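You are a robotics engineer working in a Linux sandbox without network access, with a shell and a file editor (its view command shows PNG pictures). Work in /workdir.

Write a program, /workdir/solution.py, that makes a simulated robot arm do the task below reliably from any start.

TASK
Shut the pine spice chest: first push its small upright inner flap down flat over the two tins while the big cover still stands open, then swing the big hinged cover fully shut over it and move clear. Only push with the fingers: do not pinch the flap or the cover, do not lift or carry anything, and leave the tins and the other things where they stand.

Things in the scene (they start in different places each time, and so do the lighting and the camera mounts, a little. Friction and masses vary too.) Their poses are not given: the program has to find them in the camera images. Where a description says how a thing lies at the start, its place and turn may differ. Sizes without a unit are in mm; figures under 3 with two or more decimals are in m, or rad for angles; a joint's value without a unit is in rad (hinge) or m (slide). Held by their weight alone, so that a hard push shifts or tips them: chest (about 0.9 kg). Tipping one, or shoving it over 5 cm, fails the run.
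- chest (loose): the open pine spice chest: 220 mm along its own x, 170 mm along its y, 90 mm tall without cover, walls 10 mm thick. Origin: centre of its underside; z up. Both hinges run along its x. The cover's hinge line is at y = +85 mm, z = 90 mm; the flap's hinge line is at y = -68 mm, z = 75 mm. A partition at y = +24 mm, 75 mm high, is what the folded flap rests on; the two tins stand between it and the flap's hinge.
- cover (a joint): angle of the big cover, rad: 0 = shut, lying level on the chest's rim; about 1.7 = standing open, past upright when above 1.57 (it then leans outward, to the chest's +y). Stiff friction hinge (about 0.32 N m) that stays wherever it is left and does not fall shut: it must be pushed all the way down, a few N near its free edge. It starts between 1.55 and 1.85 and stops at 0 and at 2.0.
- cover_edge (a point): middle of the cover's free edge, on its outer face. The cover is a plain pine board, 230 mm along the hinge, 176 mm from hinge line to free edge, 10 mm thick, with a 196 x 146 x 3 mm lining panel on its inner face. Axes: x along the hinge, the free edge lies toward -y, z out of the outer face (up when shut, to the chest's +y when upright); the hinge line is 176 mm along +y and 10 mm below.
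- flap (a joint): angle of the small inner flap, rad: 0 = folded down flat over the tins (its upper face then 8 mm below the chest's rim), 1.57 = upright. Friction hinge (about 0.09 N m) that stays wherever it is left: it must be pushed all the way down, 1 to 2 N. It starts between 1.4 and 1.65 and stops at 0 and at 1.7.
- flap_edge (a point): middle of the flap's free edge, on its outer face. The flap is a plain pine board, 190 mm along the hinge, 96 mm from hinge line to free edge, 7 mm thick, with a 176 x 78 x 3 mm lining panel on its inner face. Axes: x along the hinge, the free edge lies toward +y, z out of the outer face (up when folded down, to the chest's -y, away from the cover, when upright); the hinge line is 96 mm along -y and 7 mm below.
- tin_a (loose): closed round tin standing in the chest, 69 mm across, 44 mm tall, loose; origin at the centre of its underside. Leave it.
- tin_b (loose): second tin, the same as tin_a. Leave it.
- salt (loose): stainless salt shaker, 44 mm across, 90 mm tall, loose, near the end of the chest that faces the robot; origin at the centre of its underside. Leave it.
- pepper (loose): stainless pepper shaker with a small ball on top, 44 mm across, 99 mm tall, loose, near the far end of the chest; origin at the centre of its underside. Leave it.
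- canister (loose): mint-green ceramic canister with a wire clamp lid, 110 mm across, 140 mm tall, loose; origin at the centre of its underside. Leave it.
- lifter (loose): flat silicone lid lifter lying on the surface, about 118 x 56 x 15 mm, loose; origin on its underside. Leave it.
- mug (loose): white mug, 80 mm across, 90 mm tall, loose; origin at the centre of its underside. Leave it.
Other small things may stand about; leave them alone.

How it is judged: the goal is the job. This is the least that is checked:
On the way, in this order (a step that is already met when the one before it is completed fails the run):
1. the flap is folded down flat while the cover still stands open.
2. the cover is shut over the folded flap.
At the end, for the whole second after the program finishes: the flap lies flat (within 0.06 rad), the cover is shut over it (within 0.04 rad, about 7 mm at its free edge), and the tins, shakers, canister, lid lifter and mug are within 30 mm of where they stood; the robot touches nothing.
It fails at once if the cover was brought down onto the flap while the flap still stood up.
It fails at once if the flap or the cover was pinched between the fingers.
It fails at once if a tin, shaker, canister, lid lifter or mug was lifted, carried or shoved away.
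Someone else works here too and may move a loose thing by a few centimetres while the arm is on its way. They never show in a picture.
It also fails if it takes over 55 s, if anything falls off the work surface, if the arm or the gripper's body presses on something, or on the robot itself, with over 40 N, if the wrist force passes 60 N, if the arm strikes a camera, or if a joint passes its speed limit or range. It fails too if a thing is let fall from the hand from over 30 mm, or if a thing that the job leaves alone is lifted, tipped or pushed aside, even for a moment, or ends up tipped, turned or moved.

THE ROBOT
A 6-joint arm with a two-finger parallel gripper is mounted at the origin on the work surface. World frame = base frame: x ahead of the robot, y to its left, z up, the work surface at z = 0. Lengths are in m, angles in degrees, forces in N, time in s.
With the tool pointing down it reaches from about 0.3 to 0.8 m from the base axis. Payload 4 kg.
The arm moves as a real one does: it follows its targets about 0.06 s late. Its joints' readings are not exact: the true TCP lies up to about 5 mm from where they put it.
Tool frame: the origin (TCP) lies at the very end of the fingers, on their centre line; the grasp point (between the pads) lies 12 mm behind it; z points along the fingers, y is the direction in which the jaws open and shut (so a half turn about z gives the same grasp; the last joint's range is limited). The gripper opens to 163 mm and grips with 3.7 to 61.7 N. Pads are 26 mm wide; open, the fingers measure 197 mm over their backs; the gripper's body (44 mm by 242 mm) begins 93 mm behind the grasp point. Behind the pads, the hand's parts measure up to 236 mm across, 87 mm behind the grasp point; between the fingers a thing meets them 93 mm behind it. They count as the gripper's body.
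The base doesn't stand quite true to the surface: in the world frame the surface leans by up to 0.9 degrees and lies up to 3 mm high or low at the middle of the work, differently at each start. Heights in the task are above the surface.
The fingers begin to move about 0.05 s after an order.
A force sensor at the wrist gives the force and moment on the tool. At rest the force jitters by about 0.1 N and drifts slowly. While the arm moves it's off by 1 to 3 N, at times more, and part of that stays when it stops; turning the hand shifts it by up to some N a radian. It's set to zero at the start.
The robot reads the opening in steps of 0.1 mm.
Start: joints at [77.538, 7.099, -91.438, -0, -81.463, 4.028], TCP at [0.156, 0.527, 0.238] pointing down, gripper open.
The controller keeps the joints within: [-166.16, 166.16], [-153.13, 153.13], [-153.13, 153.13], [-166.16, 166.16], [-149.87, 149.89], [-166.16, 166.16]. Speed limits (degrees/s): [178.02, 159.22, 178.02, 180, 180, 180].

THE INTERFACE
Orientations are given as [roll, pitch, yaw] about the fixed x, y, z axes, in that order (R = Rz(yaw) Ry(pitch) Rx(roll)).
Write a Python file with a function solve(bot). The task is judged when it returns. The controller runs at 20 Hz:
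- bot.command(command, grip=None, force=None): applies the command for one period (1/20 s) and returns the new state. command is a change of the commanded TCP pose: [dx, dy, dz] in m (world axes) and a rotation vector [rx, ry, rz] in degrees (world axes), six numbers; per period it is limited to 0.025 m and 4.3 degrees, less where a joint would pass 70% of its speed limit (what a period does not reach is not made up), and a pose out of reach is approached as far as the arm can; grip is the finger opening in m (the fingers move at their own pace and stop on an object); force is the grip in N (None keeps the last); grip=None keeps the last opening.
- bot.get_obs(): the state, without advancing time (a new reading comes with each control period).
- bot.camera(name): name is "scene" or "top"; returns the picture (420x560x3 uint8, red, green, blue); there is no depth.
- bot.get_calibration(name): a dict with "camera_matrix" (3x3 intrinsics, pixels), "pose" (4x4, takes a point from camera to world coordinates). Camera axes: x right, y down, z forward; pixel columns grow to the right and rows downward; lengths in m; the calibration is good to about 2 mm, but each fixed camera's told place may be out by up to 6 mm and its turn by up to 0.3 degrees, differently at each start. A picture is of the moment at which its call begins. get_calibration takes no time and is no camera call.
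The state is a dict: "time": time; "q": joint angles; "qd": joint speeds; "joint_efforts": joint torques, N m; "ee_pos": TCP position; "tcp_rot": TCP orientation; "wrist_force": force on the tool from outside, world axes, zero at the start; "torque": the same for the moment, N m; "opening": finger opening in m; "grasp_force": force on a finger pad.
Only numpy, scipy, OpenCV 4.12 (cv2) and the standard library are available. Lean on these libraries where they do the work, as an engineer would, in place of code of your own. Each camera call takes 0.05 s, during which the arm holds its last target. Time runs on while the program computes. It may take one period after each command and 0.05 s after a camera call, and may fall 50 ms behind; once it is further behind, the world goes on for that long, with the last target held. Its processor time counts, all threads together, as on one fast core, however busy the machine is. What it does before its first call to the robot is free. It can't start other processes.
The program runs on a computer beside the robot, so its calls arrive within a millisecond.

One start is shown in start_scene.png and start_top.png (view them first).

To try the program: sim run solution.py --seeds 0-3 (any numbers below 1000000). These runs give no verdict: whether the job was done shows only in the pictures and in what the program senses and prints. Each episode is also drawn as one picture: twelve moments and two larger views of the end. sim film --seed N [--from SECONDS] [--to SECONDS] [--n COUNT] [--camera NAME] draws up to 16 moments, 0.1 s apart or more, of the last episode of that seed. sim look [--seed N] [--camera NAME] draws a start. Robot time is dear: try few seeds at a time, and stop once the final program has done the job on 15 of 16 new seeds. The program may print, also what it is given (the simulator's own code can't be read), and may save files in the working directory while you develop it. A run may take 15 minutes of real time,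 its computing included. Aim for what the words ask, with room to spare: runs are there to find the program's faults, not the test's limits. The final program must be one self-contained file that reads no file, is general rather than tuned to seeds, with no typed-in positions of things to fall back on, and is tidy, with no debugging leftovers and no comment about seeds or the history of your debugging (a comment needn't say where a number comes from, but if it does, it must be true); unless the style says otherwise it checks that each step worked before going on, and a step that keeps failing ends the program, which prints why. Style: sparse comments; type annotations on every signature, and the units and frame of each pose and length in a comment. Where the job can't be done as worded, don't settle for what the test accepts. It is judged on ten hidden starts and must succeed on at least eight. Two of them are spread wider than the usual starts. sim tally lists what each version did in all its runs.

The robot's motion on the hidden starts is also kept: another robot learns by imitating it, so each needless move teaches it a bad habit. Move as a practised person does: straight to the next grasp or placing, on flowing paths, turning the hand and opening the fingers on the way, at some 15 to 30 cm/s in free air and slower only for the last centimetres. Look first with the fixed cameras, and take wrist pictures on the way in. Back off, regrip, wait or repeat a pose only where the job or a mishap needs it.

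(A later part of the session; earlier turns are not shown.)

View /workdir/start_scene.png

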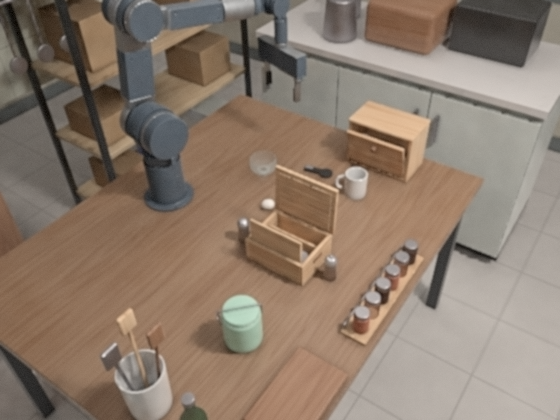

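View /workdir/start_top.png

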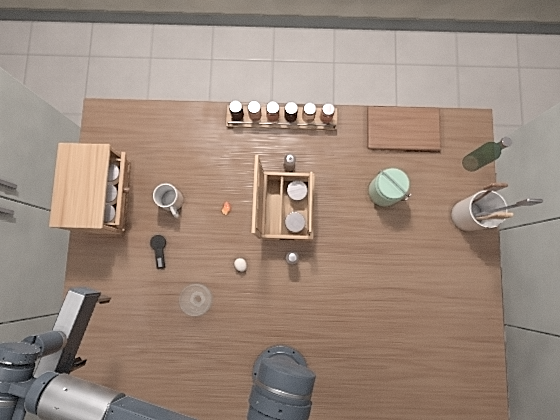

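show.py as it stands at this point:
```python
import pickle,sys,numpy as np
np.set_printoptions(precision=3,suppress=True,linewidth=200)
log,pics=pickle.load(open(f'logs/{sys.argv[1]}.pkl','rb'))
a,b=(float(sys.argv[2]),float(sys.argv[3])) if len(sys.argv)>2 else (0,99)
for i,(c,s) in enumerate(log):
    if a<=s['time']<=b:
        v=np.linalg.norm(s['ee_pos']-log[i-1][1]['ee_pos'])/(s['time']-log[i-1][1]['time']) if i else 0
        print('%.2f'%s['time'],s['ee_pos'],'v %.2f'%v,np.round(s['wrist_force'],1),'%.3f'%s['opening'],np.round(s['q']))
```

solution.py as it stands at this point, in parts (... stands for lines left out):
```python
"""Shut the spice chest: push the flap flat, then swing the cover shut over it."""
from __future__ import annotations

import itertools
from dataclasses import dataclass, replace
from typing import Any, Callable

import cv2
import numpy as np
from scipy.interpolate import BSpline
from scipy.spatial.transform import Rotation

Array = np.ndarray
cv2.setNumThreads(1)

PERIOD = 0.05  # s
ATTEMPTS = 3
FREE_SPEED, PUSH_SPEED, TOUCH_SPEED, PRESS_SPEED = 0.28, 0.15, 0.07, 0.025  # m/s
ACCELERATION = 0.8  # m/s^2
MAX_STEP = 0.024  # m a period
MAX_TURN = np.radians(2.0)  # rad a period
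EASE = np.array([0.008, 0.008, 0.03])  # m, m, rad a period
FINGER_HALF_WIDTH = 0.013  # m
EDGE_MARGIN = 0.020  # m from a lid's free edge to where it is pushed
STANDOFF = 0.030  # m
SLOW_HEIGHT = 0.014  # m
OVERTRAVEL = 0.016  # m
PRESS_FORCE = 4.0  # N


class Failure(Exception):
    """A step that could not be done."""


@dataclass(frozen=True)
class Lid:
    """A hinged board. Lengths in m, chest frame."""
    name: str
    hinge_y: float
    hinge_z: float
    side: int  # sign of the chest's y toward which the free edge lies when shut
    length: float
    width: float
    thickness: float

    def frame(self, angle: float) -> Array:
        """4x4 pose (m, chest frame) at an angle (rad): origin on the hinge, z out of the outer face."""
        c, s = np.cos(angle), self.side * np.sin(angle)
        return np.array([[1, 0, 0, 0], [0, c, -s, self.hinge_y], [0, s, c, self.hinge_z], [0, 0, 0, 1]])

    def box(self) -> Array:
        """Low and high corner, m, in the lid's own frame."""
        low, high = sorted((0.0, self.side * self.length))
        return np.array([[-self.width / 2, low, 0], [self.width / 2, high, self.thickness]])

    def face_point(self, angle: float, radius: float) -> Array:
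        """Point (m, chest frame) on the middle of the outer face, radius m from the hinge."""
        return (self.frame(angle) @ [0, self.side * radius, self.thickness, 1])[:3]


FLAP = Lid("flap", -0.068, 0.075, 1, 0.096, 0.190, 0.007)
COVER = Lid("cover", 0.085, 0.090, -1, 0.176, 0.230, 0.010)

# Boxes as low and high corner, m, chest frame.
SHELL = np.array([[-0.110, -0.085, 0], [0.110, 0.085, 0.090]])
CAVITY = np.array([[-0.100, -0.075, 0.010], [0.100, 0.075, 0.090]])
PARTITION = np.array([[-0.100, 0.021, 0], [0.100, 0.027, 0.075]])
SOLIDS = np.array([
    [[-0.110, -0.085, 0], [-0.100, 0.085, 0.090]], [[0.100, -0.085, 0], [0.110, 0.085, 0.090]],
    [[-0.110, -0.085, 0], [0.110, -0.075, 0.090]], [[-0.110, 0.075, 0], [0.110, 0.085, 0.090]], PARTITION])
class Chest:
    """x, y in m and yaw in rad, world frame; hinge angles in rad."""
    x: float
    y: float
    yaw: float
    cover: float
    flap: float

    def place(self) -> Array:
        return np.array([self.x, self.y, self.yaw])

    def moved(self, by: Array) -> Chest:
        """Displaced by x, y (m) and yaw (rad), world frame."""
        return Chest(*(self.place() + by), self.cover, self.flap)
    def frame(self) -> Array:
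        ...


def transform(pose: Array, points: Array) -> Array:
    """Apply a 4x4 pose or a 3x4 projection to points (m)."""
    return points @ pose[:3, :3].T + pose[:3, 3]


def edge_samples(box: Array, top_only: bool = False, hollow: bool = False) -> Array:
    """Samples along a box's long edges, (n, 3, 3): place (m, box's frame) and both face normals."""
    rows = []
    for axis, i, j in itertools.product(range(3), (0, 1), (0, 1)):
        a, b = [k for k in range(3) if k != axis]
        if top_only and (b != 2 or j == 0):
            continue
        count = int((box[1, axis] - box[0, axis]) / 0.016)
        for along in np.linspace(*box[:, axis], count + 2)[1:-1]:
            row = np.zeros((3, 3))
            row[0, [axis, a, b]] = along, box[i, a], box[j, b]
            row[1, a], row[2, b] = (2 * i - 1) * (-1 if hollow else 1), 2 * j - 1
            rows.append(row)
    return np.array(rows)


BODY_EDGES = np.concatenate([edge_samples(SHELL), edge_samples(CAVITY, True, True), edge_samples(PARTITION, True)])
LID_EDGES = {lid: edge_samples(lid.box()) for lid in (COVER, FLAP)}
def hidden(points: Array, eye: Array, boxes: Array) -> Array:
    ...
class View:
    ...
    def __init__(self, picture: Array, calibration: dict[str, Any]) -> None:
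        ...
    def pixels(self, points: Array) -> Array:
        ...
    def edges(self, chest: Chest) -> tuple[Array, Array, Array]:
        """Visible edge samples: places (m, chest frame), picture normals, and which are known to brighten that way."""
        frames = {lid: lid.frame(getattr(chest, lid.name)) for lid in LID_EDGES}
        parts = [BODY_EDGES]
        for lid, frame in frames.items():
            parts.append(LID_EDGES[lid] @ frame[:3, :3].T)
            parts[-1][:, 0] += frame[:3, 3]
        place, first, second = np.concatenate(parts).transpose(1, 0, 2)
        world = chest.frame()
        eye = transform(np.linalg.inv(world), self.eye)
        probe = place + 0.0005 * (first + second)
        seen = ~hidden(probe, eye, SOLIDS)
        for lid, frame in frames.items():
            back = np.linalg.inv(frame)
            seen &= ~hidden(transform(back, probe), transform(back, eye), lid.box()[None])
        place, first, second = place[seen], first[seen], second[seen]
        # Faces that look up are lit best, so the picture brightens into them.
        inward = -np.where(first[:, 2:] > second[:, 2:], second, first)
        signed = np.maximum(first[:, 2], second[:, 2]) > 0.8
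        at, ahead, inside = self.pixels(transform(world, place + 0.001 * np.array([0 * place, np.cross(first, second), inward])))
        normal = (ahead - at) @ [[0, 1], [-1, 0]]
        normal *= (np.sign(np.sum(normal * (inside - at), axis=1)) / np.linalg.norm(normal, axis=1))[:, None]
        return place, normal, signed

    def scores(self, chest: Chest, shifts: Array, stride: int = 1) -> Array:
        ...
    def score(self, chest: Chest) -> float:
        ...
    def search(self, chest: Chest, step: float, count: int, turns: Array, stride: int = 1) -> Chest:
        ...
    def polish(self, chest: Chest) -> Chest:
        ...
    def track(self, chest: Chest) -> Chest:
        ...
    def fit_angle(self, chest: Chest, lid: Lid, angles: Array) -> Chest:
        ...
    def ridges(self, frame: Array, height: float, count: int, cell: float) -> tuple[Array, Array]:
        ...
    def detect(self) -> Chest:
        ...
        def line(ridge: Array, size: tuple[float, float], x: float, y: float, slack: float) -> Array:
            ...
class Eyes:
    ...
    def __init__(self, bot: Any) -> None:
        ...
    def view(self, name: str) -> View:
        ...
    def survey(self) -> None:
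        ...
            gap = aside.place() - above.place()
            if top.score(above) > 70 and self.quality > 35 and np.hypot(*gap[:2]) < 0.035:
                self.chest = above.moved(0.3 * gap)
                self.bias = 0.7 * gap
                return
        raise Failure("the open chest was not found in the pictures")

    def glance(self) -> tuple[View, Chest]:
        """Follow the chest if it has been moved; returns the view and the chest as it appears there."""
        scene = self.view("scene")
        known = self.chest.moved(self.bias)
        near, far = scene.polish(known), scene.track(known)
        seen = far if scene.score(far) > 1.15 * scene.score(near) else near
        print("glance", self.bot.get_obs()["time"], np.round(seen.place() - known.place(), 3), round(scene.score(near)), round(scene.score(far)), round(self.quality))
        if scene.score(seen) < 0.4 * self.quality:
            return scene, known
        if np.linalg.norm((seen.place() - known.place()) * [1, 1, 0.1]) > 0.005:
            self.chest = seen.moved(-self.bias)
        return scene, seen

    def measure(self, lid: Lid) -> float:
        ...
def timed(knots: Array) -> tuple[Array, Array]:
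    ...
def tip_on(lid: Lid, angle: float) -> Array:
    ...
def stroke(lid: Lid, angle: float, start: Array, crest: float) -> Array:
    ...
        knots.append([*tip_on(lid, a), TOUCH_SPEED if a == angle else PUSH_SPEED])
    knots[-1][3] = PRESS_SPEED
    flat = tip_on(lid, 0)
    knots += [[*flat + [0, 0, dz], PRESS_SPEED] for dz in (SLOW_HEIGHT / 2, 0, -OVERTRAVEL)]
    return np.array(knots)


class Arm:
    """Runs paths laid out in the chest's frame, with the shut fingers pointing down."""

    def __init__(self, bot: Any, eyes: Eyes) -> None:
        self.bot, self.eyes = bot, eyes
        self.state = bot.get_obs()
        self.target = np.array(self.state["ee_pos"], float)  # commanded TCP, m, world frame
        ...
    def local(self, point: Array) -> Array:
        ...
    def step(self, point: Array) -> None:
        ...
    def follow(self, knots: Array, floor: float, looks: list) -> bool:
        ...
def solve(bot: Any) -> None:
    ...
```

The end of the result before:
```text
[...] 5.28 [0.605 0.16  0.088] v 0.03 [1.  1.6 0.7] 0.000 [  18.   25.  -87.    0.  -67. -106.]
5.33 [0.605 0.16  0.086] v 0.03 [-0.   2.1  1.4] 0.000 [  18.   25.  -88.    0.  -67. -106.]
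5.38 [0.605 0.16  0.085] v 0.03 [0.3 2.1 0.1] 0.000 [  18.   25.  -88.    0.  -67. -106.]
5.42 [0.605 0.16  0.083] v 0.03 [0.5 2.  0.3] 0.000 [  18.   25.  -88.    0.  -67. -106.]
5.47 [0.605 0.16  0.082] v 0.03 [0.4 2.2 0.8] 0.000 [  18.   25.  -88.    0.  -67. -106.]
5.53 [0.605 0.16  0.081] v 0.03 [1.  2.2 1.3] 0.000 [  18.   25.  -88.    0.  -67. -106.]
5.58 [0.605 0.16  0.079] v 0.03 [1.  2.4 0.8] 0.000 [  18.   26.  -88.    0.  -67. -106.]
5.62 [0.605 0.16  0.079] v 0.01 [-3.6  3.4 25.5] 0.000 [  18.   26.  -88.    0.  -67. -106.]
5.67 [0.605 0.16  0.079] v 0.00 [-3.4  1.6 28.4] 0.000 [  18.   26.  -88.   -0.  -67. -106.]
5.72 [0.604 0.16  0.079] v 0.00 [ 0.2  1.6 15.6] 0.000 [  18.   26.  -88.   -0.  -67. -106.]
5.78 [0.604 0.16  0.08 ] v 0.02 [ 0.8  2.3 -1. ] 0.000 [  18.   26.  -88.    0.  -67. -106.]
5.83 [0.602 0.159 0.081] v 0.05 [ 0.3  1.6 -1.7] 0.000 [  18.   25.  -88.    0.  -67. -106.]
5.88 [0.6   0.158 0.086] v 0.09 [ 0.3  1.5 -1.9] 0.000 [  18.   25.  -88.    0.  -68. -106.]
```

```bash
cd /workdir; python3 - <<'E'
s=open('solution.py').read()
s=s[:s.index("    def glance(self)")]
s+='''    def glance(self, lid: Lid | None = None) -> None:
        """Follow the chest if it has been moved, and measure the lid's angle if one is given."""
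        scene = self.view("scene")
        known = self.chest.moved(self.bias)
        near, far = scene.polish(known), scene.track(known)
        seen = far if scene.score(far) > 1.15 * scene.score(near) else near
        if lid:
            seen = scene.fit_angle(seen, lid, np.arange(0, lid.stop, 0.06))
            self.chest = replace(self.chest, **{lid.name: seen.angle(lid)})
        shift = seen.place() - known.place()
        print("glance", self.bot.get_obs()["time"], np.round(shift, 3), round(scene.score(near)), round(scene.score(far)), round(self.quality), lid and seen.angle(lid))  #DBG
        if scene.score(seen) > 0.5 * self.quality and np.linalg.norm(shift * [1, 1, 0.1]) > 0.006:
            self.chest = self.chest.moved(shift)


def timed(knots: Array) -> tuple[Array, Array]:
    """Round off knots (x, y, z in m; speed in m/s) into a rest-to-rest path: times (s) and points (m)."""
    spans = len(knots) - 2
    spline = BSpline(np.r_[0, 0, np.arange(spans + 1), spans, spans], knots, 2)
    u = np.linspace(0, spans, 40 * spans)
    points, speed = spline(u)[:, :3], spline(u)[:, 3]
    d1, d2 = spline(u, 1)[:, :3], spline(u, 2)[:, :3]
    bend = np.linalg.norm(np.cross(d1, d2), axis=1) / (np.linalg.norm(d1, axis=1) ** 3 + 1e-12)
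    squared = np.minimum(speed ** 2, ACCELERATION / (bend + 1e-9))
    squared[[0, -1]] = 0
    steps = np.linalg.norm(np.diff(points, axis=0), axis=1)
    gain = 2 * ACCELERATION * np.r_[0, np.cumsum(steps)]
    squared = np.minimum(gain + np.minimum.accumulate(squared - gain),
                         np.minimum.accumulate((squared + gain)[::-1])[::-1] - gain)
    speed = np.sqrt(squared.clip(1e-8))
    return np.r_[0, np.cumsum(2 * steps / (speed[1:] + speed[:-1]))], points


def tip_on(lid: Lid, angle: float) -> Array:
    """TCP (m, chest frame) that sets the fingertips' leading corner on the lid's outer face at an angle (rad)."""
    return lid.face_point(angle, lid.length - EDGE_MARGIN) - [0, lid.side * FINGER_HALF_WIDTH, 0]


def stroke(lid: Lid, angle: float, start: Array) -> Array:
    """Knots (m and m/s, chest frame) from start over the top to behind the lid, then round its hinge until flat."""
    slow = SLOW_HEIGHT / (lid.length - EDGE_MARGIN)
    angle = max(angle, 2 * slow)
    overhang = EDGE_MARGIN * max(0, -np.cos(angle))
    behind = tip_on(lid, angle) + (STANDOFF + overhang) * lid.frame(min(angle, np.pi / 2))[:3, 2]
    # From down in the chest the hand must rise before it crosses; from the air it climbs on the way.
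    climb = start + (0.35 if start[2] > 0.2 else 0) * (behind - start)
    knots = [[*start, FREE_SPEED], [*climb[:2], CREST, FREE_SPEED],
             [0, behind[1] - 0.01 * lid.side, CREST, FREE_SPEED], [*behind, PUSH_SPEED]]
    arc = np.linspace(angle, 1.3 * slow, 10)
    knots += [[*tip_on(lid, a), TOUCH_SPEED if a == angle else PUSH_SPEED] for a in arc[:-1]]
    knots.append([*tip_on(lid, arc[-1]), TOUCH_SPEED])
    knots += [[*tip_on(lid, a), PRESS_SPEED] for a in (slow, 0.8 * slow, 0)]
    knots.append([*tip_on(lid, 0) - [0, 0, OVERTRAVEL], PRESS_SPEED])
    return np.array(knots)


class Arm:
    """Runs paths laid out in the chest's frame, with the shut fingers pointing down."""

    def __init__(self, bot: Any, eyes: Eyes) -> None:
        self.bot, self.eyes = bot, eyes
        self.state = bot.get_obs()
        self.target = np.array(self.state["ee_pos"], float)  # commanded TCP, m, world frame
        self.rotation = Rotation.from_euler("xyz", self.state["tcp_rot"], degrees=True)  # commanded, world frame
        self.lean = 0.0  # rad, fingers toward the chest's +x
        self.chest = eyes.chest  # eases toward the estimate
        self.forces = deque([self.state["wrist_force"]], maxlen=15)  # N, world frame

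    def local(self, point: Array) -> Array:
        """A point (m, world frame) in the chest's frame."""
        return transform(np.linalg.inv(self.chest.frame()), np.asarray(point))

    def step(self, point: Array) -> Array:
        """One period toward a point (m, chest frame); returns the sudden part of the wrist force (N, world frame)."""
        self.chest = self.chest.moved(np.clip(0.4 * (self.eyes.chest.place() - self.chest.place()), -EASE, EASE))
        move = clipped(transform(self.chest.frame(), point) - self.target, MAX_STEP)
        # The hand's long side lies along the hinges, where it clears the open cover.
        wanted = Rotation.from_euler("xzyz", [np.pi, np.pi / 2, -self.lean, self.chest.yaw]) if False else (
            Rotation.from_euler("yz", [-self.lean, self.chest.yaw]) * HAND_DOWN)
        turn = clipped(0.2 * (wanted * self.rotation.inv()).as_rotvec(), MAX_TURN)
        self.target, self.rotation = self.target + move, Rotation.from_rotvec(turn) * self.rotation
        self.state = self.bot.command([*move, *np.degrees(turn)], grip=0.0, force=10.0)
        self.forces.append(self.state["wrist_force"])
        return self.forces[-1] - np.median(self.forces, axis=0)

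    def follow(self, knots: Array, looks: Sequence[Look] = (), press_below: float = 0.0) -> Array | None:
        """Run a path, taking the looks on the way; returns the TCP (m, chest frame) if something stopped it.

        Below the height press_below (m) a light force is enough to stop."""
        times, points = timed(knots)
        path = make_interp_spline(times, points, k=1)
        looks = list(looks)
        now = carry = 0.0
        while now < times[-1] + 2 * PERIOD:
            due = bool(looks) and looks[0].due(path(min(now, times[-1])))
            # A picture holds the target for a period, which the steps before and after it make up.
            behind = np.linalg.norm((self.eyes.chest.place() - self.chest.place())[:2])
            now += PERIOD * (1 + carry + 0.5 * due) * np.clip(1.3 - behind / 0.025, 0.3, 1)
            carry = 0.5 * due
            force = self.step(path(min(now, times[-1])))
            tip = self.local(self.state["ee_pos"])
            if now > 0.3 and (np.linalg.norm(force) > BUMP_FORCE or tip[2] < press_below and force[2] > PRESS_FORCE):
                self.step(tip + 0.001 * self.chest.frame()[:3, :3].T @ force / np.linalg.norm(force))
                return tip
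            if due and not looks.pop(0).take():
                break
        return None

    def push(self, lid: Lid, looks: Sequence[Look]) -> bool:
        """Push a lid down; whether it came to a firm stop at the height where it lies flat."""
        knots = stroke(lid, self.eyes.chest.angle(lid), self.local(self.target))
        reach = np.linalg.norm(transform(self.chest.frame(), knots[:, :3])[:, :2], axis=1).max()
        self.lean = float(np.clip((reach - UPRIGHT_REACH) / 0.2, 0, MAX_LEAN))
        flat = tip_on(lid, 0)[2]
        stop = self.follow(knots, looks, flat + SLOW_HEIGHT)
        print(lid.name, stop, self.state["time"], "reach %.3f" % reach)  #DBG
        return stop is not None and stop[2] < flat + SLOW_HEIGHT

    def withdraw(self) -> None:
        start = self.local(self.target)
        rise = max(0.04, CLEAR_HEIGHT - start[2])
        self.follow(np.array([[*start + [x, 0, z], FREE_SPEED] for x, z in ((0, 0), (0, 0.6 * rise), (-0.03, rise))]))


def shut_chest(bot: Any) -> None:
    eyes = Eyes(bot)
    eyes.survey()
    print(eyes.chest.place(), eyes.chest.cover, eyes.chest.flap, eyes.bias)  #DBG
    arm = Arm(bot, eyes)

    def look() -> bool:
        eyes.glance()
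        return True

    def lies_flat(lid: Lid) -> bool:
        eyes.glance(lid)
        return eyes.chest.angle(lid) < lid.seen_flat

    looks = {
        FLAP: [Look(lambda p: p[1] < 0.15, look), Look(lambda p: p[1] < -0.05, look),
               Look(lambda p: p[2] < 0.22, look)],
        COVER: [Look(lambda p: p[2] > 0.26, lambda: lies_flat(FLAP)), Look(lambda p: p[1] > 0.11, look)],
    }
    lid, tries = FLAP, Counter()
    while tries[lid] < ATTEMPTS:
        tries[lid] += 1
        pressed = arm.push(lid, looks[lid])
        if pressed:
            eyes.chest = replace(eyes.chest, **{lid.name: 0.0})
        if pressed and lid is FLAP:
            lid = COVER
        elif lid is COVER and eyes.chest.flap >= FLAP.seen_flat:
            lid = FLAP
        else:
            arm.withdraw()
            if lies_flat(lid) and pressed:
                return
    raise Failure(f"the {lid.name} was not found flat after {ATTEMPTS} pushes")


def solve(bot: Any) -> None:
    try:
        shut_chest(bot)
    except Failure as failure:
        print(f"Stopped: {failure}.")
'''
s=s.replace('''        wanted = Rotation.from_euler("xzyz", [np.pi, np.pi / 2, -self.lean, self.chest.yaw]) if False else (
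            Rotation.from_euler("yz", [-self.lean, self.chest.yaw]) * HAND_DOWN)
''','''        wanted = Rotation.from_euler("yz", [-self.lean, self.chest.yaw]) * HAND_DOWN
''')
a=s.index("PERIOD = "); b=s.index("class Failure")
s=s[:a]+'''PERIOD = 0.05  # s
ATTEMPTS = 3
FREE_SPEED, PUSH_SPEED, TOUCH_SPEED, PRESS_SPEED = 0.28, 0.16, 0.07, 0.016  # m/s
ACCELERATION = 0.8  # m/s^2
MAX_STEP = 0.024  # m a period
MAX_TURN = np.radians(1.5)  # rad a period
EASE = np.array([0.008, 0.008, 0.03])  # m, m, rad a period: how fast a path follows a moved chest
HAND_DOWN = Rotation.from_euler("xyz", [180, 0, 90], degrees=True)  # tool in the chest's frame
UPRIGHT_REACH = 0.76  # m from the base axis, beyond which the hand leans to reach farther
MAX_LEAN = 0.35  # rad
FINGER_HALF_WIDTH = 0.013  # m
EDGE_MARGIN = 0.020  # m from a lid's free edge to where it is pushed
STANDOFF = 0.030  # m behind a lid where the fingers come down
CREST = 0.305  # m above the surface, clear of the open cover
CLEAR_HEIGHT = 0.22  # m above the surface, where the fingers end
SLOW_HEIGHT = 0.012  # m above a flat lid where the slow press begins
OVERTRAVEL = 0.014  # m below a flat lid where the press gives up
PRESS_FORCE, BUMP_FORCE = 6.0, 12.0  # N


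'''+s[b:]
s=s.replace("from dataclasses","from collections import Counter, deque\nfrom dataclasses").replace("Any, Callable","Any, Callable, NamedTuple, Sequence").replace("import BSpline","import BSpline, make_interp_spline")
s=s.replace("    thickness: float\n","    thickness: float\n    stop: float  # rad, fully open\n    seen_flat: float  # rad, below which a picture agrees that it is flat\n")
s=s.replace("0.190, 0.007)","0.190, 0.007, 1.7, 0.35)").replace("0.230, 0.010)","0.230, 0.010, 2.0, 0.1)")
s=s.replace("    def place(self)","    def angle(self, lid: Lid) -> float:\n        return getattr(self, lid.name)\n\n    def place(self)").replace("getattr(chest, lid.name)","chest.angle(lid)")
s=s.replace('''def edge_samples(''','''def clipped(vector: Array, limit: float) -> Array:
    return vector * min(1, limit / (np.linalg.norm(vector) + 1e-12))


def edge_samples(''')
s=s.replace('''class Arm:''','''class Look(NamedTuple):
    """A picture taken on the way."""
    due: Callable[[Array], bool]  # of the TCP, m, chest frame
    take: Callable[[], bool]  # false ends the path


class Arm:''')
open('solution.py','w').write(s)
E
rm logs/*; cat solution.py wrap.txt > dev.py; sim run dev.py --seeds 0-3
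```

```text
seed 0: ran (12.98 s, 0.33 s of it while the program computed)
  peaks (forces smoothed over 0.04 s; joint_speed as a share of its limit): {'wrist_N': 22.54, 'joint_speed': 0.25}
  printed:
    [ 0.53938422 -0.01573609 -0.52359878] 1.7700000000000002 1.5400000000000003 [-0.0119  0.0091  0.    ]
    glance 1.5833 [0.001 0.    0.   ] 89 89 85 None
    glance 2.8833 [0. 0. 0.] 85 85 85 None
    glance 3.5833 [0.001 0.    0.   ] 80 80 85 None
    flap [ 0.00017265 -0.00521671  0.08254062] 5.7333 reach 0.550
    glance 6.6833 [0.001 0.    0.017] 84 84 85 0.0
    glance 7.0833 [0.001 0.    0.   ] 97 97 85 None
    cover [ 0.00023431 -0.0576523   0.10023499] 10.6333 reach 0.647
    glance 11.5833 [0.001 0.001 0.017] 57 57 85 0.0
    logs/21a611.pkl
seed 1: ran (13.47 s, 0.42 s of it while the program computed)
  peaks (forces smoothed over 0.04 s; joint_speed as a share of its limit): {'wrist_N': 16.79, 'joint_speed': 0.34}
  printed:
    [0.60159664 0.16377656 0.60039326] 1.7900000000000003 1.5400000000000003 [ 0.0063     -0.0077     -0.02443461]
    glance 2.225 [0.    0.    0.017] 90 90 96 None
    glance 2.975 [0.    0.    0.017] 95 95 96 None
    glance 3.475 [0.    0.    0.017] 76 76 96 None
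    flap [ 6.10030281e-05 -5.05032793e-03  7.89855643e-02] 5.825 reach 0.675
    glance 6.775 [-0.002  0.002  0.017] 93 93 96 0.0
    glance 7.225 [-0.001  0.002  0.017] 96 96 96 None
    cover [ 3.65800562e-05 -5.80076629e-02  9.66609286e-02] 11.025 reach 0.645
    glance 12.025 [-0.003  0.004  0.052] 63 63 96 0.0
    logs/ca65a7.pkl
seed 2: ran (13.55 s, 0.35 s of it while the program computed)
  peaks (forces smoothed over 0.04 s; joint_speed as a share of its limit): {'wrist_N': 21.66, 'joint_speed': 0.28}
  printed:
    [ 0.55450779  0.01401673 -0.37175513] 1.8100000000000003 1.5700000000000003 [-0.007      0.0056    -0.0122173]
    glance 1.8 [-0.001  0.     0.017] 106 106 104 None
    glance 2.95 [0. 0. 0.] 105 105 104 None
    glance 3.6 [0.001 0.    0.   ] 111 111 104 None
    flap [-2.93123429e-05 -4.59485824e-03  7.96300116e-02] 5.95 reach 0.553
    glance 6.9 [0.    0.001 0.   ] 91 91 104 0.0
    glance 7.3 [-0.001  0.001  0.   ] 102 102 104 None
    cover [-2.56936296e-05 -5.74677904e-02  9.69992170e-02] 11.15 reach 0.652
    glance 12.15 [-0.002  0.004  0.   ] 66 66 104 0.0
    logs/2be21b.pkl
seed 3: ran (13.88 s, 0.33 s of it while the program computed)
  peaks (forces smoothed over 0.04 s; joint_speed as a share of its limit): {'wrist_N': 19.3, 'joint_speed': 0.33}
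  printed:
    [ 0.61945968 -0.0061566   0.2146755 ] 1.8100000000000003 1.4800000000000002 [-0.0007    -0.0021     0.0122173]
    glance 2.5833 [ 0.     0.    -0.017] 83 83 85 None
    glance 3.3833 [-0.001 -0.001  0.   ] 64 64 85 None
    glance 3.8833 [0. 0. 0.] 73 73 85 None
    flap [ 0.00025878 -0.00461482  0.07883108] 6.2833 reach 0.657
    glance 7.2333 [0. 0. 0.] 81 81 85 0.0
    glance 7.6333 [ 0.     0.    -0.017] 81 81 85 None
    cover [ 0.00025999 -0.05747538  0.0968417 ] 11.4833 reach 0.635
    glance 12.4833 [-0.001  0.001 -0.017] 62 62 85 0.0
    logs/7a92be.pkl
seed 0 drawn, picture: /workdir/pics/film_20_0.png
seed 1 drawn, picture: /workdir/pics/film_20_1.png
seed 2 drawn, picture: /workdir/pics/film_20_2.png
seed 3 drawn, picture: /workdir/pics/film_20_3.png
4 run
```

View /workdir/pics/film_20_1.png

```bash
cd /workdir; python3 show.py ca65a7 5.6 13; cat > pics.py <<'E'
import pickle,sys,cv2,numpy as np
rows=[]
for n in sys.argv[1:]:
    log,pics=pickle.load(open(f'logs/{n}.pkl','rb'))
    e=log[-1][1]['ee_pos']; r=[]
    for nm,st,p,cal in [pics[1]]+pics[4:7]+pics[-2:]:
        P=cal['camera_matrix']@np.linalg.inv(cal['pose'])[:3]; m=P@[e[0]+.02,e[1]+.04,.15,1]; m=(m[:2]/m[2]).astype(int)
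        r.append(cv2.resize(p[m[1]-75:m[1]+75,m[0]-75:m[0]+75],(300,300),interpolation=cv2.INTER_CUBIC))
    rows.append(np.hstack(r))
cv2.imwrite('a.png',np.vstack(rows)[...,::-1])
E
python3 pics.py 21a611 ca65a7 2be21b 7a92be
```

View /workdir/a.png

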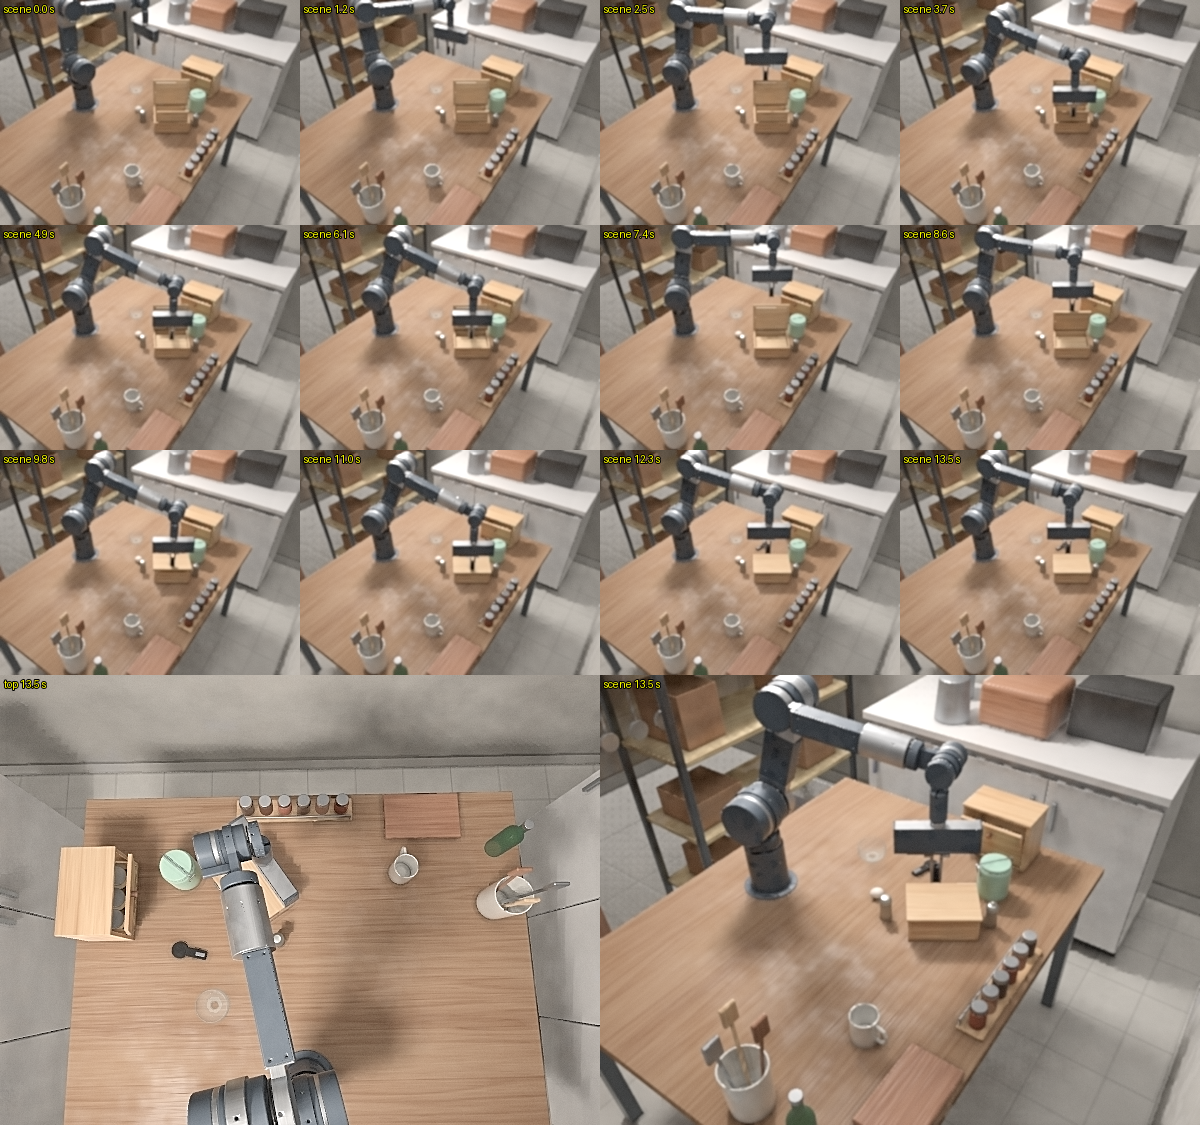

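```text
5.62 [0.605 0.16  0.081] v 0.02 [0.7 2.6 0.8] 0.000 [  18.   25.  -88.    0.  -67. -106.]
5.67 [0.605 0.16  0.08 ] v 0.02 [1.1 2.4 0.7] 0.000 [  18.   26.  -88.    0.  -67. -106.]
5.72 [0.604 0.16  0.08 ] v 0.02 [0.6 2.5 0.7] 0.000 [  18.   26.  -88.    0.  -67. -106.]
5.78 [0.605 0.16  0.079] v 0.01 [-1.5  2.5 13.5] 0.000 [  18.   26.  -88.    0.  -67. -106.]
5.83 [0.604 0.16  0.079] v 0.00 [-1.   0.7 17.6] 0.000 [  18.   26.  -88.    0.  -67. -106.]
5.88 [0.604 0.16  0.079] v 0.00 [ 0.7 -0.  12.1] 0.000 [  18.   26.  -88.    0.  -67. -106.]
5.92 [0.604 0.16  0.08 ] v 0.02 [ 0.4  2.3 -1.6] 0.000 [  18.   26.  -88.    0.  -67. -106.]
5.97 [0.602 0.159 0.081] v 0.05 [-0.6  1.2 -1.2] 0.000 [  18.   25.  -88.    0.  -67. -106.]
6.03 [0.601 0.159 0.084] v 0.06 [ 0.8  1.4 -1.3] 0.000 [  18.   25.  -88.    0.  -68. -106.]
6.08 [0.6   0.158 0.09 ] v 0.11 [ 1.2  0.4 -0.3] 0.000 [  18.   25.  -87.    0.  -68. -106.]
6.12 [0.601 0.159 0.098] v 0.17 [ 1.   2.5 -1.4] 0.000 [  18.   24.  -87.    0.  -69. -106.]
6.17 [0.601 0.159 0.11 ] v 0.23 [ 0.5  1.6 -0.6] 0.000 [  18.   24.  -87.    0.  -70. -106.]
6.22 [0.601 0.16  0.123] v 0.27 [0.5 3.5 0.2] 0.000 [  18.   23.  -86.    0.  -72. -106.]
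6.28 [0.601 0.161 0.138] v 0.29 [0.9 1.8 0.8] 0.000 [  19.   22.  -85.    0.  -73. -106.]
6.33 [0.601 0.162 0.153] v 0.30 [-0.2  1.  -1.6] 0.000 [  19.   21.  -84.    0.  -74. -106.]
6.38 [0.601 0.163 0.168] v 0.30 [-0.5  2.8 -0.4] 0.000 [  19.   21.  -84.    0.  -76. -106.]
6.42 [0.6   0.165 0.182] v 0.29 [2.7 2.8 0.9] 0.000 [  19.   20.  -83.    0.  -77. -105.]
6.47 [0.599 0.167 0.196] v 0.28 [ 1.7  0.9 -1.4] 0.000 [  19.   20.  -82.    0.  -79. -105.]
6.53 [0.597 0.169 0.21 ] v 0.28 [1.5 0.8 0.1] 0.000 [  19.   19.  -81.    0.  -80. -105.]
6.58 [0.595 0.172 0.223] v 0.28 [-0.6  2.1  1.2] 0.000 [  20.   18.  -80.    0.  -82. -105.]
6.62 [0.593 0.175 0.236] v 0.28 [ 1.8  1.3 -0.8] 0.000 [  20.   18.  -79.    0.  -83. -104.]
6.67 [0.59  0.179 0.249] v 0.28 [-0.  -0.1  0.2] 0.000 [  20.   18.  -78.    0.  -84. -104.]
6.72 [0.587 0.185 0.262] v 0.29 [ 1.  -1.6  0.4] 0.000 [  21.   17.  -77.    0.  -86. -103.]
6.88 [0.58  0.199 0.287] v 0.20 [ 4.  -0.  -0.3] 0.000 [  23.   16.  -76.    0.  -88. -102.]
6.92 [0.574 0.204 0.29 ] v 0.17 [-1.1  0.9 -1.1] 0.000 [  23.   16.  -76.    0.  -89. -101.]
6.97 [0.567 0.212 0.294] v 0.23 [-0.8  2.   0.4] 0.000 [  24.   15.  -76.    0.  -89. -100.]
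7.03 [0.561 0.221 0.299] v 0.24 [0.5 1.2 0.6] 0.000 [ 25.  15. -76.   0. -90. -99.]
7.08 [0.556 0.232 0.304] v 0.25 [1.3 2.  3. ] 0.000 [ 26.  15. -76.   0. -90. -98.]
7.12 [0.55  0.243 0.306] v 0.26 [0.5 3.6 2.6] 0.000 [ 27.  14. -76.   0. -90. -97.]
7.17 [0.541 0.254 0.307] v 0.29 [0.5 1.4 0.2] 0.000 [ 29.  14. -76.   0. -90. -95.]
7.28 [0.524 0.276 0.304] v 0.28 [ 1.6 -1.5 -0.5] 0.000 [ 31.  13. -77.   0. -90. -93.]
7.33 [0.518 0.286 0.302] v 0.24 [ 0.  -0.1  0.9] 0.000 [ 33.  13. -78.   0. -89. -92.]
7.38 [0.511 0.296 0.298] v 0.26 [-1.1  2.2  0.6] 0.000 [ 34.  13. -78.   0. -89. -91.]
7.42 [0.505 0.305 0.294] v 0.22 [-0.   2.6  0.4] 0.000 [ 35.  13. -79.   0. -88. -90.]
7.47 [0.502 0.31  0.289] v 0.17 [0.5 2.5 2.1] 0.000 [ 35.  13. -79.   0. -88. -89.]
7.53 [0.499 0.313 0.284] v 0.13 [-0.5  1.9 -0.3] 0.000 [ 36.  13. -80.   0. -87. -89.]
7.58 [0.499 0.314 0.278] v 0.11 [-0.2  2.1  0.2] 0.000 [ 36.  13. -81.   0. -87. -89.]
7.62 [0.499 0.314 0.272] v 0.12 [-0.7  1.8  0.4] 0.000 [ 36.  13. -81.   0. -86. -89.]
7.67 [0.5   0.314 0.265] v 0.15 [0.9 0.3 0.6] 0.000 [ 36.  13. -82.   0. -85. -89.]
7.72 [0.501 0.311 0.257] v 0.18 [1.  1.6 0.5] 0.000 [ 36.  13. -83.   0. -84. -89.]
7.78 [0.503 0.308 0.248] v 0.18 [0.4 1.1 0.3] 0.000 [ 35.  13. -84.   0. -83. -89.]
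7.83 [0.505 0.303 0.242] v 0.16 [-0.7  3.4  0.6] 0.000 [ 35.  13. -84.   0. -83. -90.]
7.88 [0.508 0.298 0.239] v 0.13 [ 0.4  2.3 -1.6] 0.000 [ 34.  13. -84.   0. -83. -90.]
7.92 [0.511 0.293 0.238] v 0.12 [0.5 0.8 0.3] 0.000 [ 34.  14. -84.   0. -83. -91.]
7.97 [0.514 0.288 0.238] v 0.12 [1.1 2.  0.3] 0.000 [ 33.  14. -84.   0. -83. -91.]
8.03 [0.518 0.284 0.238] v 0.11 [0.3 3.1 0.3] 0.000 [ 32.  14. -84.   0. -83. -92.]
8.07 [0.521 0.281 0.24 ] v 0.10 [-0.4  2.4  0.5] 0.000 [ 32.  14. -84.   0. -83. -92.]
8.12 [0.524 0.277 0.241] v 0.10 [ 0.5  3.3 -1.8] 0.000 [ 32.  14. -84.   0. -83. -93.]
8.18 [0.527 0.273 0.242] v 0.10 [-0.5  3.3 -1.2] 0.000 [ 31.  14. -83.   0. -83. -93.]
8.22 [0.53  0.269 0.243] v 0.10 [-0.3  4.5 -1.6] 0.000 [ 31.  14. -83.   0. -83. -94.]
8.28 [0.533 0.264 0.244] v 0.12 [-0.5  4.3 -1.5] 0.000 [ 30.  14. -83.   0. -83. -94.]
8.32 [0.537 0.259 0.245] v 0.14 [-0.8  4.7 -1.9] 0.000 [ 29.  14. -83.   0. -83. -95.]
8.38 [0.541 0.253 0.246] v 0.15 [0.1 3.8 0.3] 0.000 [ 29.  14. -82.   0. -83. -96.]
8.43 [0.546 0.246 0.246] v 0.16 [0.4 3.7 0.2] 0.000 [ 28.  15. -82.   0. -83. -97.]
8.47 [0.551 0.239 0.246] v 0.17 [ 0.6  3.9 -1. ] 0.000 [ 27.  15. -82.   0. -83. -97.]
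8.53 [0.555 0.232 0.246] v 0.17 [0.3 3.9 0.8] 0.000 [ 26.  15. -82.   0. -83. -98.]
8.57 [0.56  0.225 0.245] v 0.16 [2.4 4.7 0.6] 0.000 [ 26.  15. -81.   0. -83. -99.]
8.62 [0.564 0.219 0.243] v 0.16 [1.7 5.  1.1] 0.000 [  25.   16.  -81.    0.  -83. -100.]
8.68 [0.568 0.212 0.241] v 0.16 [-0.   2.8  1. ] 0.000 [  24.   16.  -81.    0.  -83. -100.]
8.72 [0.572 0.206 0.239] v 0.16 [0.5 2.3 1.9] 0.000 [  23.   16.  -81.    0.  -83. -101.]
8.78 [0.576 0.2   0.236] v 0.16 [0.6 2.  2.1] 0.000 [  23.   17.  -81.    0.  -83. -102.]
8.82 [0.581 0.193 0.233] v 0.16 [0.8 0.9 1.9] 0.000 [  22.   17.  -81.    0.  -82. -102.]
8.88 [0.585 0.187 0.23 ] v 0.16 [-0.   1.3  2.1] 0.000 [  21.   17.  -80.    0.  -82. -103.]
8.93 [0.589 0.182 0.226] v 0.16 [-1.1  2.2  1.1] 0.000 [  21.   18.  -80.    0.  -82. -104.]
8.97 [0.593 0.176 0.222] v 0.16 [-0.6  0.8  1.5] 0.000 [  20.   18.  -80.    0.  -81. -104.]
9.03 [0.597 0.171 0.217] v 0.16 [0.  0.7 1.2] 0.000 [  19.   19.  -80.    0.  -81. -105.]
9.07 [0.6   0.165 0.212] v 0.16 [-0.2  1.1  1.5] 0.000 [  19.   19.  -80.    0.  -81. -105.]
9.12 [0.604 0.16  0.207] v 0.16 [-0.4  1.8  2.2] 0.000 [  18.   20.  -80.    0.  -80. -106.]
9.18 [0.607 0.155 0.202] v 0.16 [0.1 2.  0.8] 0.000 [  18.   20.  -80.    0.  -80. -107.]
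9.22 [0.611 0.151 0.197] v 0.16 [1.1 1.9 1. ] 0.000 [  17.   21.  -80.    0.  -79. -107.]
9.28 [0.615 0.147 0.192] v 0.15 [-0.3  2.4  0.9] 0.000 [  17.   21.  -80.    0.  -78. -107.]
9.32 [0.618 0.143 0.186] v 0.15 [-0.5  1.5  1.1] 0.000 [  16.   22.  -80.    0.  -78. -108.]
9.38 [0.621 0.139 0.18 ] v 0.16 [-0.5 -0.   1.1] 0.000 [  16.   22.  -80.    0.  -77. -108.]
9.43 [0.623 0.135 0.173] v 0.16 [1.  2.1 1.3] 0.000 [  16.   23.  -81.    0.  -77. -109.]
9.47 [0.625 0.132 0.165] v 0.17 [0.7 1.4 0.6] 0.000 [  15.   23.  -81.    0.  -76. -109.]
9.53 [0.627 0.129 0.158] v 0.17 [0.4 1.5 0.4] 0.000 [  15.   24.  -81.    0.  -75. -109.]
9.57 [0.628 0.126 0.15 ] v 0.16 [1.5 3.  2.3] 0.000 [  15.   24.  -81.    0.  -75. -110.]
9.62 [0.629 0.124 0.143] v 0.16 [1.  0.5 1.6] 0.000 [  15.   25.  -82.    0.  -74. -110.]
9.68 [0.63  0.122 0.136] v 0.15 [ 2.1  1.2 -0. ] 0.000 [  14.   25.  -82.    0.  -73. -110.]
9.72 [0.631 0.12  0.129] v 0.13 [ 1.9  0.5 -0.1] 0.000 [  14.   25.  -82.    0.  -73. -110.]
9.78 [0.632 0.119 0.124] v 0.11 [0.9 0.9 1.1] 0.000 [  14.   26.  -82.    0.  -72. -110.]
9.82 [0.632 0.118 0.119] v 0.09 [1.8 1.7 0.9] 0.000 [  14.   26.  -82.    0.  -72. -110.]
9.88 [0.633 0.118 0.116] v 0.07 [0.8 1.6 0.6] 0.000 [  14.   26.  -82.    0.  -71. -110.]
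9.93 [0.633 0.117 0.114] v 0.05 [ 0.2  1.7 -0.3] 0.000 [  14.   26.  -82.    0.  -71. -110.]
9.97 [0.633 0.117 0.112] v 0.03 [ 0.3  1.6 -0.4] 0.000 [  14.   27.  -83.    0.  -71. -111.]
10.03 [0.633 0.117 0.111] v 0.02 [0.6 1.4 0.1] 0.000 [  14.   27.  -83.    0.  -71. -111.]
10.07 [0.634 0.117 0.111] v 0.01 [0.8 1.5 0.5] 0.000 [  14.   27.  -83.    0.  -71. -111.]
10.12 [0.634 0.117 0.111] v 0.01 [0.7 1.6 1. ] 0.000 [  14.   27.  -83.    0.  -71. -111.]
10.18 [0.634 0.117 0.11 ] v 0.01 [0.6 1.8 1. ] 0.000 [  14.   27.  -83.    0.  -71. -111.]
10.22 [0.634 0.117 0.109] v 0.01 [0.8 1.3 0.8] 0.000 [  14.   27.  -83.    0.  -71. -111.]
10.28 [0.634 0.117 0.108] v 0.02 [1.1 0.8 0.7] 0.000 [  14.   27.  -83.    0.  -70. -111.]
10.32 [0.634 0.117 0.107] v 0.02 [1.7 0.9 0.9] 0.000 [  14.   27.  -83.    0.  -70. -111.]
10.38 [0.634 0.117 0.106] v 0.02 [1.6 1.6 0.6] 0.000 [  14.   27.  -83.    0.  -70. -111.]
10.43 [0.634 0.116 0.105] v 0.02 [1.3 1.6 0.8] 0.000 [  14.   27.  -83.    0.  -70. -111.]
10.47 [0.634 0.116 0.104] v 0.02 [1.7 1.5 0.4] 0.000 [  14.   27.  -83.    0.  -70. -111.]
10.53 [0.634 0.116 0.104] v 0.02 [1.2 1.3 0.4] 0.000 [  14.   27.  -83.    0.  -70. -111.]
10.57 [0.634 0.116 0.103] v 0.02 [1.2 1.6 0.2] 0.000 [  14.   27.  -83.    0.  -70. -111.]
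10.62 [0.634 0.116 0.102] v 0.02 [ 1.9  1.2 -0.2] 0.000 [  14.   27.  -83.    0.  -70. -111.]
10.68 [0.634 0.116 0.101] v 0.02 [1.  1.1 0.5] 0.000 [  14.   27.  -83.    0.  -70. -111.]
10.72 [0.634 0.116 0.1  ] v 0.02 [1.1 1.2 0.2] 0.000 [  14.   27.  -83.    0.  -70. -111.]
10.78 [0.634 0.116 0.1  ] v 0.02 [0.9 1.7 0.4] 0.000 [  14.   27.  -83.    0.  -70. -111.]
10.82 [0.634 0.116 0.099] v 0.02 [0.8 1.9 0.6] 0.000 [  14.   27.  -83.    0.  -70. -111.]
10.88 [0.634 0.116 0.098] v 0.02 [1.1 1.4 0.7] 0.000 [  14.   27.  -83.    0.  -70. -111.]
10.93 [0.634 0.116 0.097] v 0.02 [1.4 1.2 0.6] 0.000 [  14.   27.  -83.    0.  -69. -111.]
10.97 [0.634 0.116 0.097] v 0.01 [-1.2  0.8 15. ] 0.000 [  14.   27.  -83.    0.  -69. -111.]
11.03 [0.634 0.116 0.097] v 0.00 [-1.6  1.3 18. ] 0.000 [  14.   27.  -83.    0.  -69. -111.]
11.07 [0.634 0.116 0.097] v 0.00 [-0.8  1.1 14.5] 0.000 [  14.   27.  -83.    0.  -69. -111.]
11.12 [0.634 0.116 0.097] v 0.01 [2.6 2.1 1. ] 0.000 [  14.   27.  -83.    0.  -69. -111.]
11.18 [0.633 0.116 0.098] v 0.03 [ 0.8  1.5 -0.2] 0.000 [  14.   27.  -83.    0.  -70. -111.]
11.22 [0.631 0.115 0.1  ] v 0.06 [ 0.5  2.4 -1.2] 0.000 [  14.   27.  -83.    0.  -70. -111.]
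11.28 [0.63  0.115 0.106] v 0.12 [ 1.   2.7 -1.5] 0.000 [  14.   27.  -83.    0.  -71. -111.]
11.32 [0.63  0.115 0.115] v 0.19 [ 0.3  3.7 -1.3] 0.000 [  14.   26.  -82.    0.  -72. -111.]
11.38 [0.63  0.114 0.127] v 0.24 [1.6 2.4 0.1] 0.000 [  14.   26.  -82.    0.  -73. -111.]
11.43 [0.63  0.114 0.141] v 0.27 [ 1.3  1.8 -2.4] 0.000 [  14.   25.  -81.    0.  -74. -111.]
11.47 [0.628 0.112 0.155] v 0.29 [ 1.8  1.3 -1.9] 0.000 [  14.   24.  -81.    0.  -75. -111.]
11.53 [0.626 0.111 0.17 ] v 0.30 [ 1.4 -0.2 -0.9] 0.000 [  14.   23.  -81.    0.  -77. -111.]
11.57 [0.623 0.109 0.183] v 0.28 [0.1 1.6 0.9] 0.000 [  13.   22.  -81.    0.  -78. -111.]
11.62 [0.62  0.106 0.195] v 0.25 [0.3 0.8 1. ] 0.000 [  13.   21.  -80.    0.  -79. -111.]
11.68 [0.618 0.104 0.205] v 0.21 [-0.2  0.3  0. ] 0.000 [  13.   20.  -80.    0.  -80. -111.]
11.72 [0.615 0.102 0.213] v 0.17 [ 0.  -0.   1.3] 0.000 [  13.   19.  -80.    0.  -80. -111.]
11.78 [0.614 0.101 0.219] v 0.12 [0.7 1.5 1.1] 0.000 [  13.   18.  -80.    0.  -81. -112.]
11.82 [0.613 0.1   0.222] v 0.07 [1.  1.7 1.3] 0.000 [  13.   18.  -80.    0.  -81. -112.]
11.88 [0.612 0.099 0.223] v 0.03 [0.3 1.4 1.2] 0.000 [  13.   18.  -81.    0.  -81. -112.]
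11.93 [0.611 0.099 0.222] v 0.02 [1.1 1.5 0.3] 0.000 [  13.   18.  -81.    0.  -81. -112.]
11.97 [0.61  0.099 0.222] v 0.02 [1.  0.8 0.1] 0.000 [  13.   18.  -81.    0.  -81. -112.]
```

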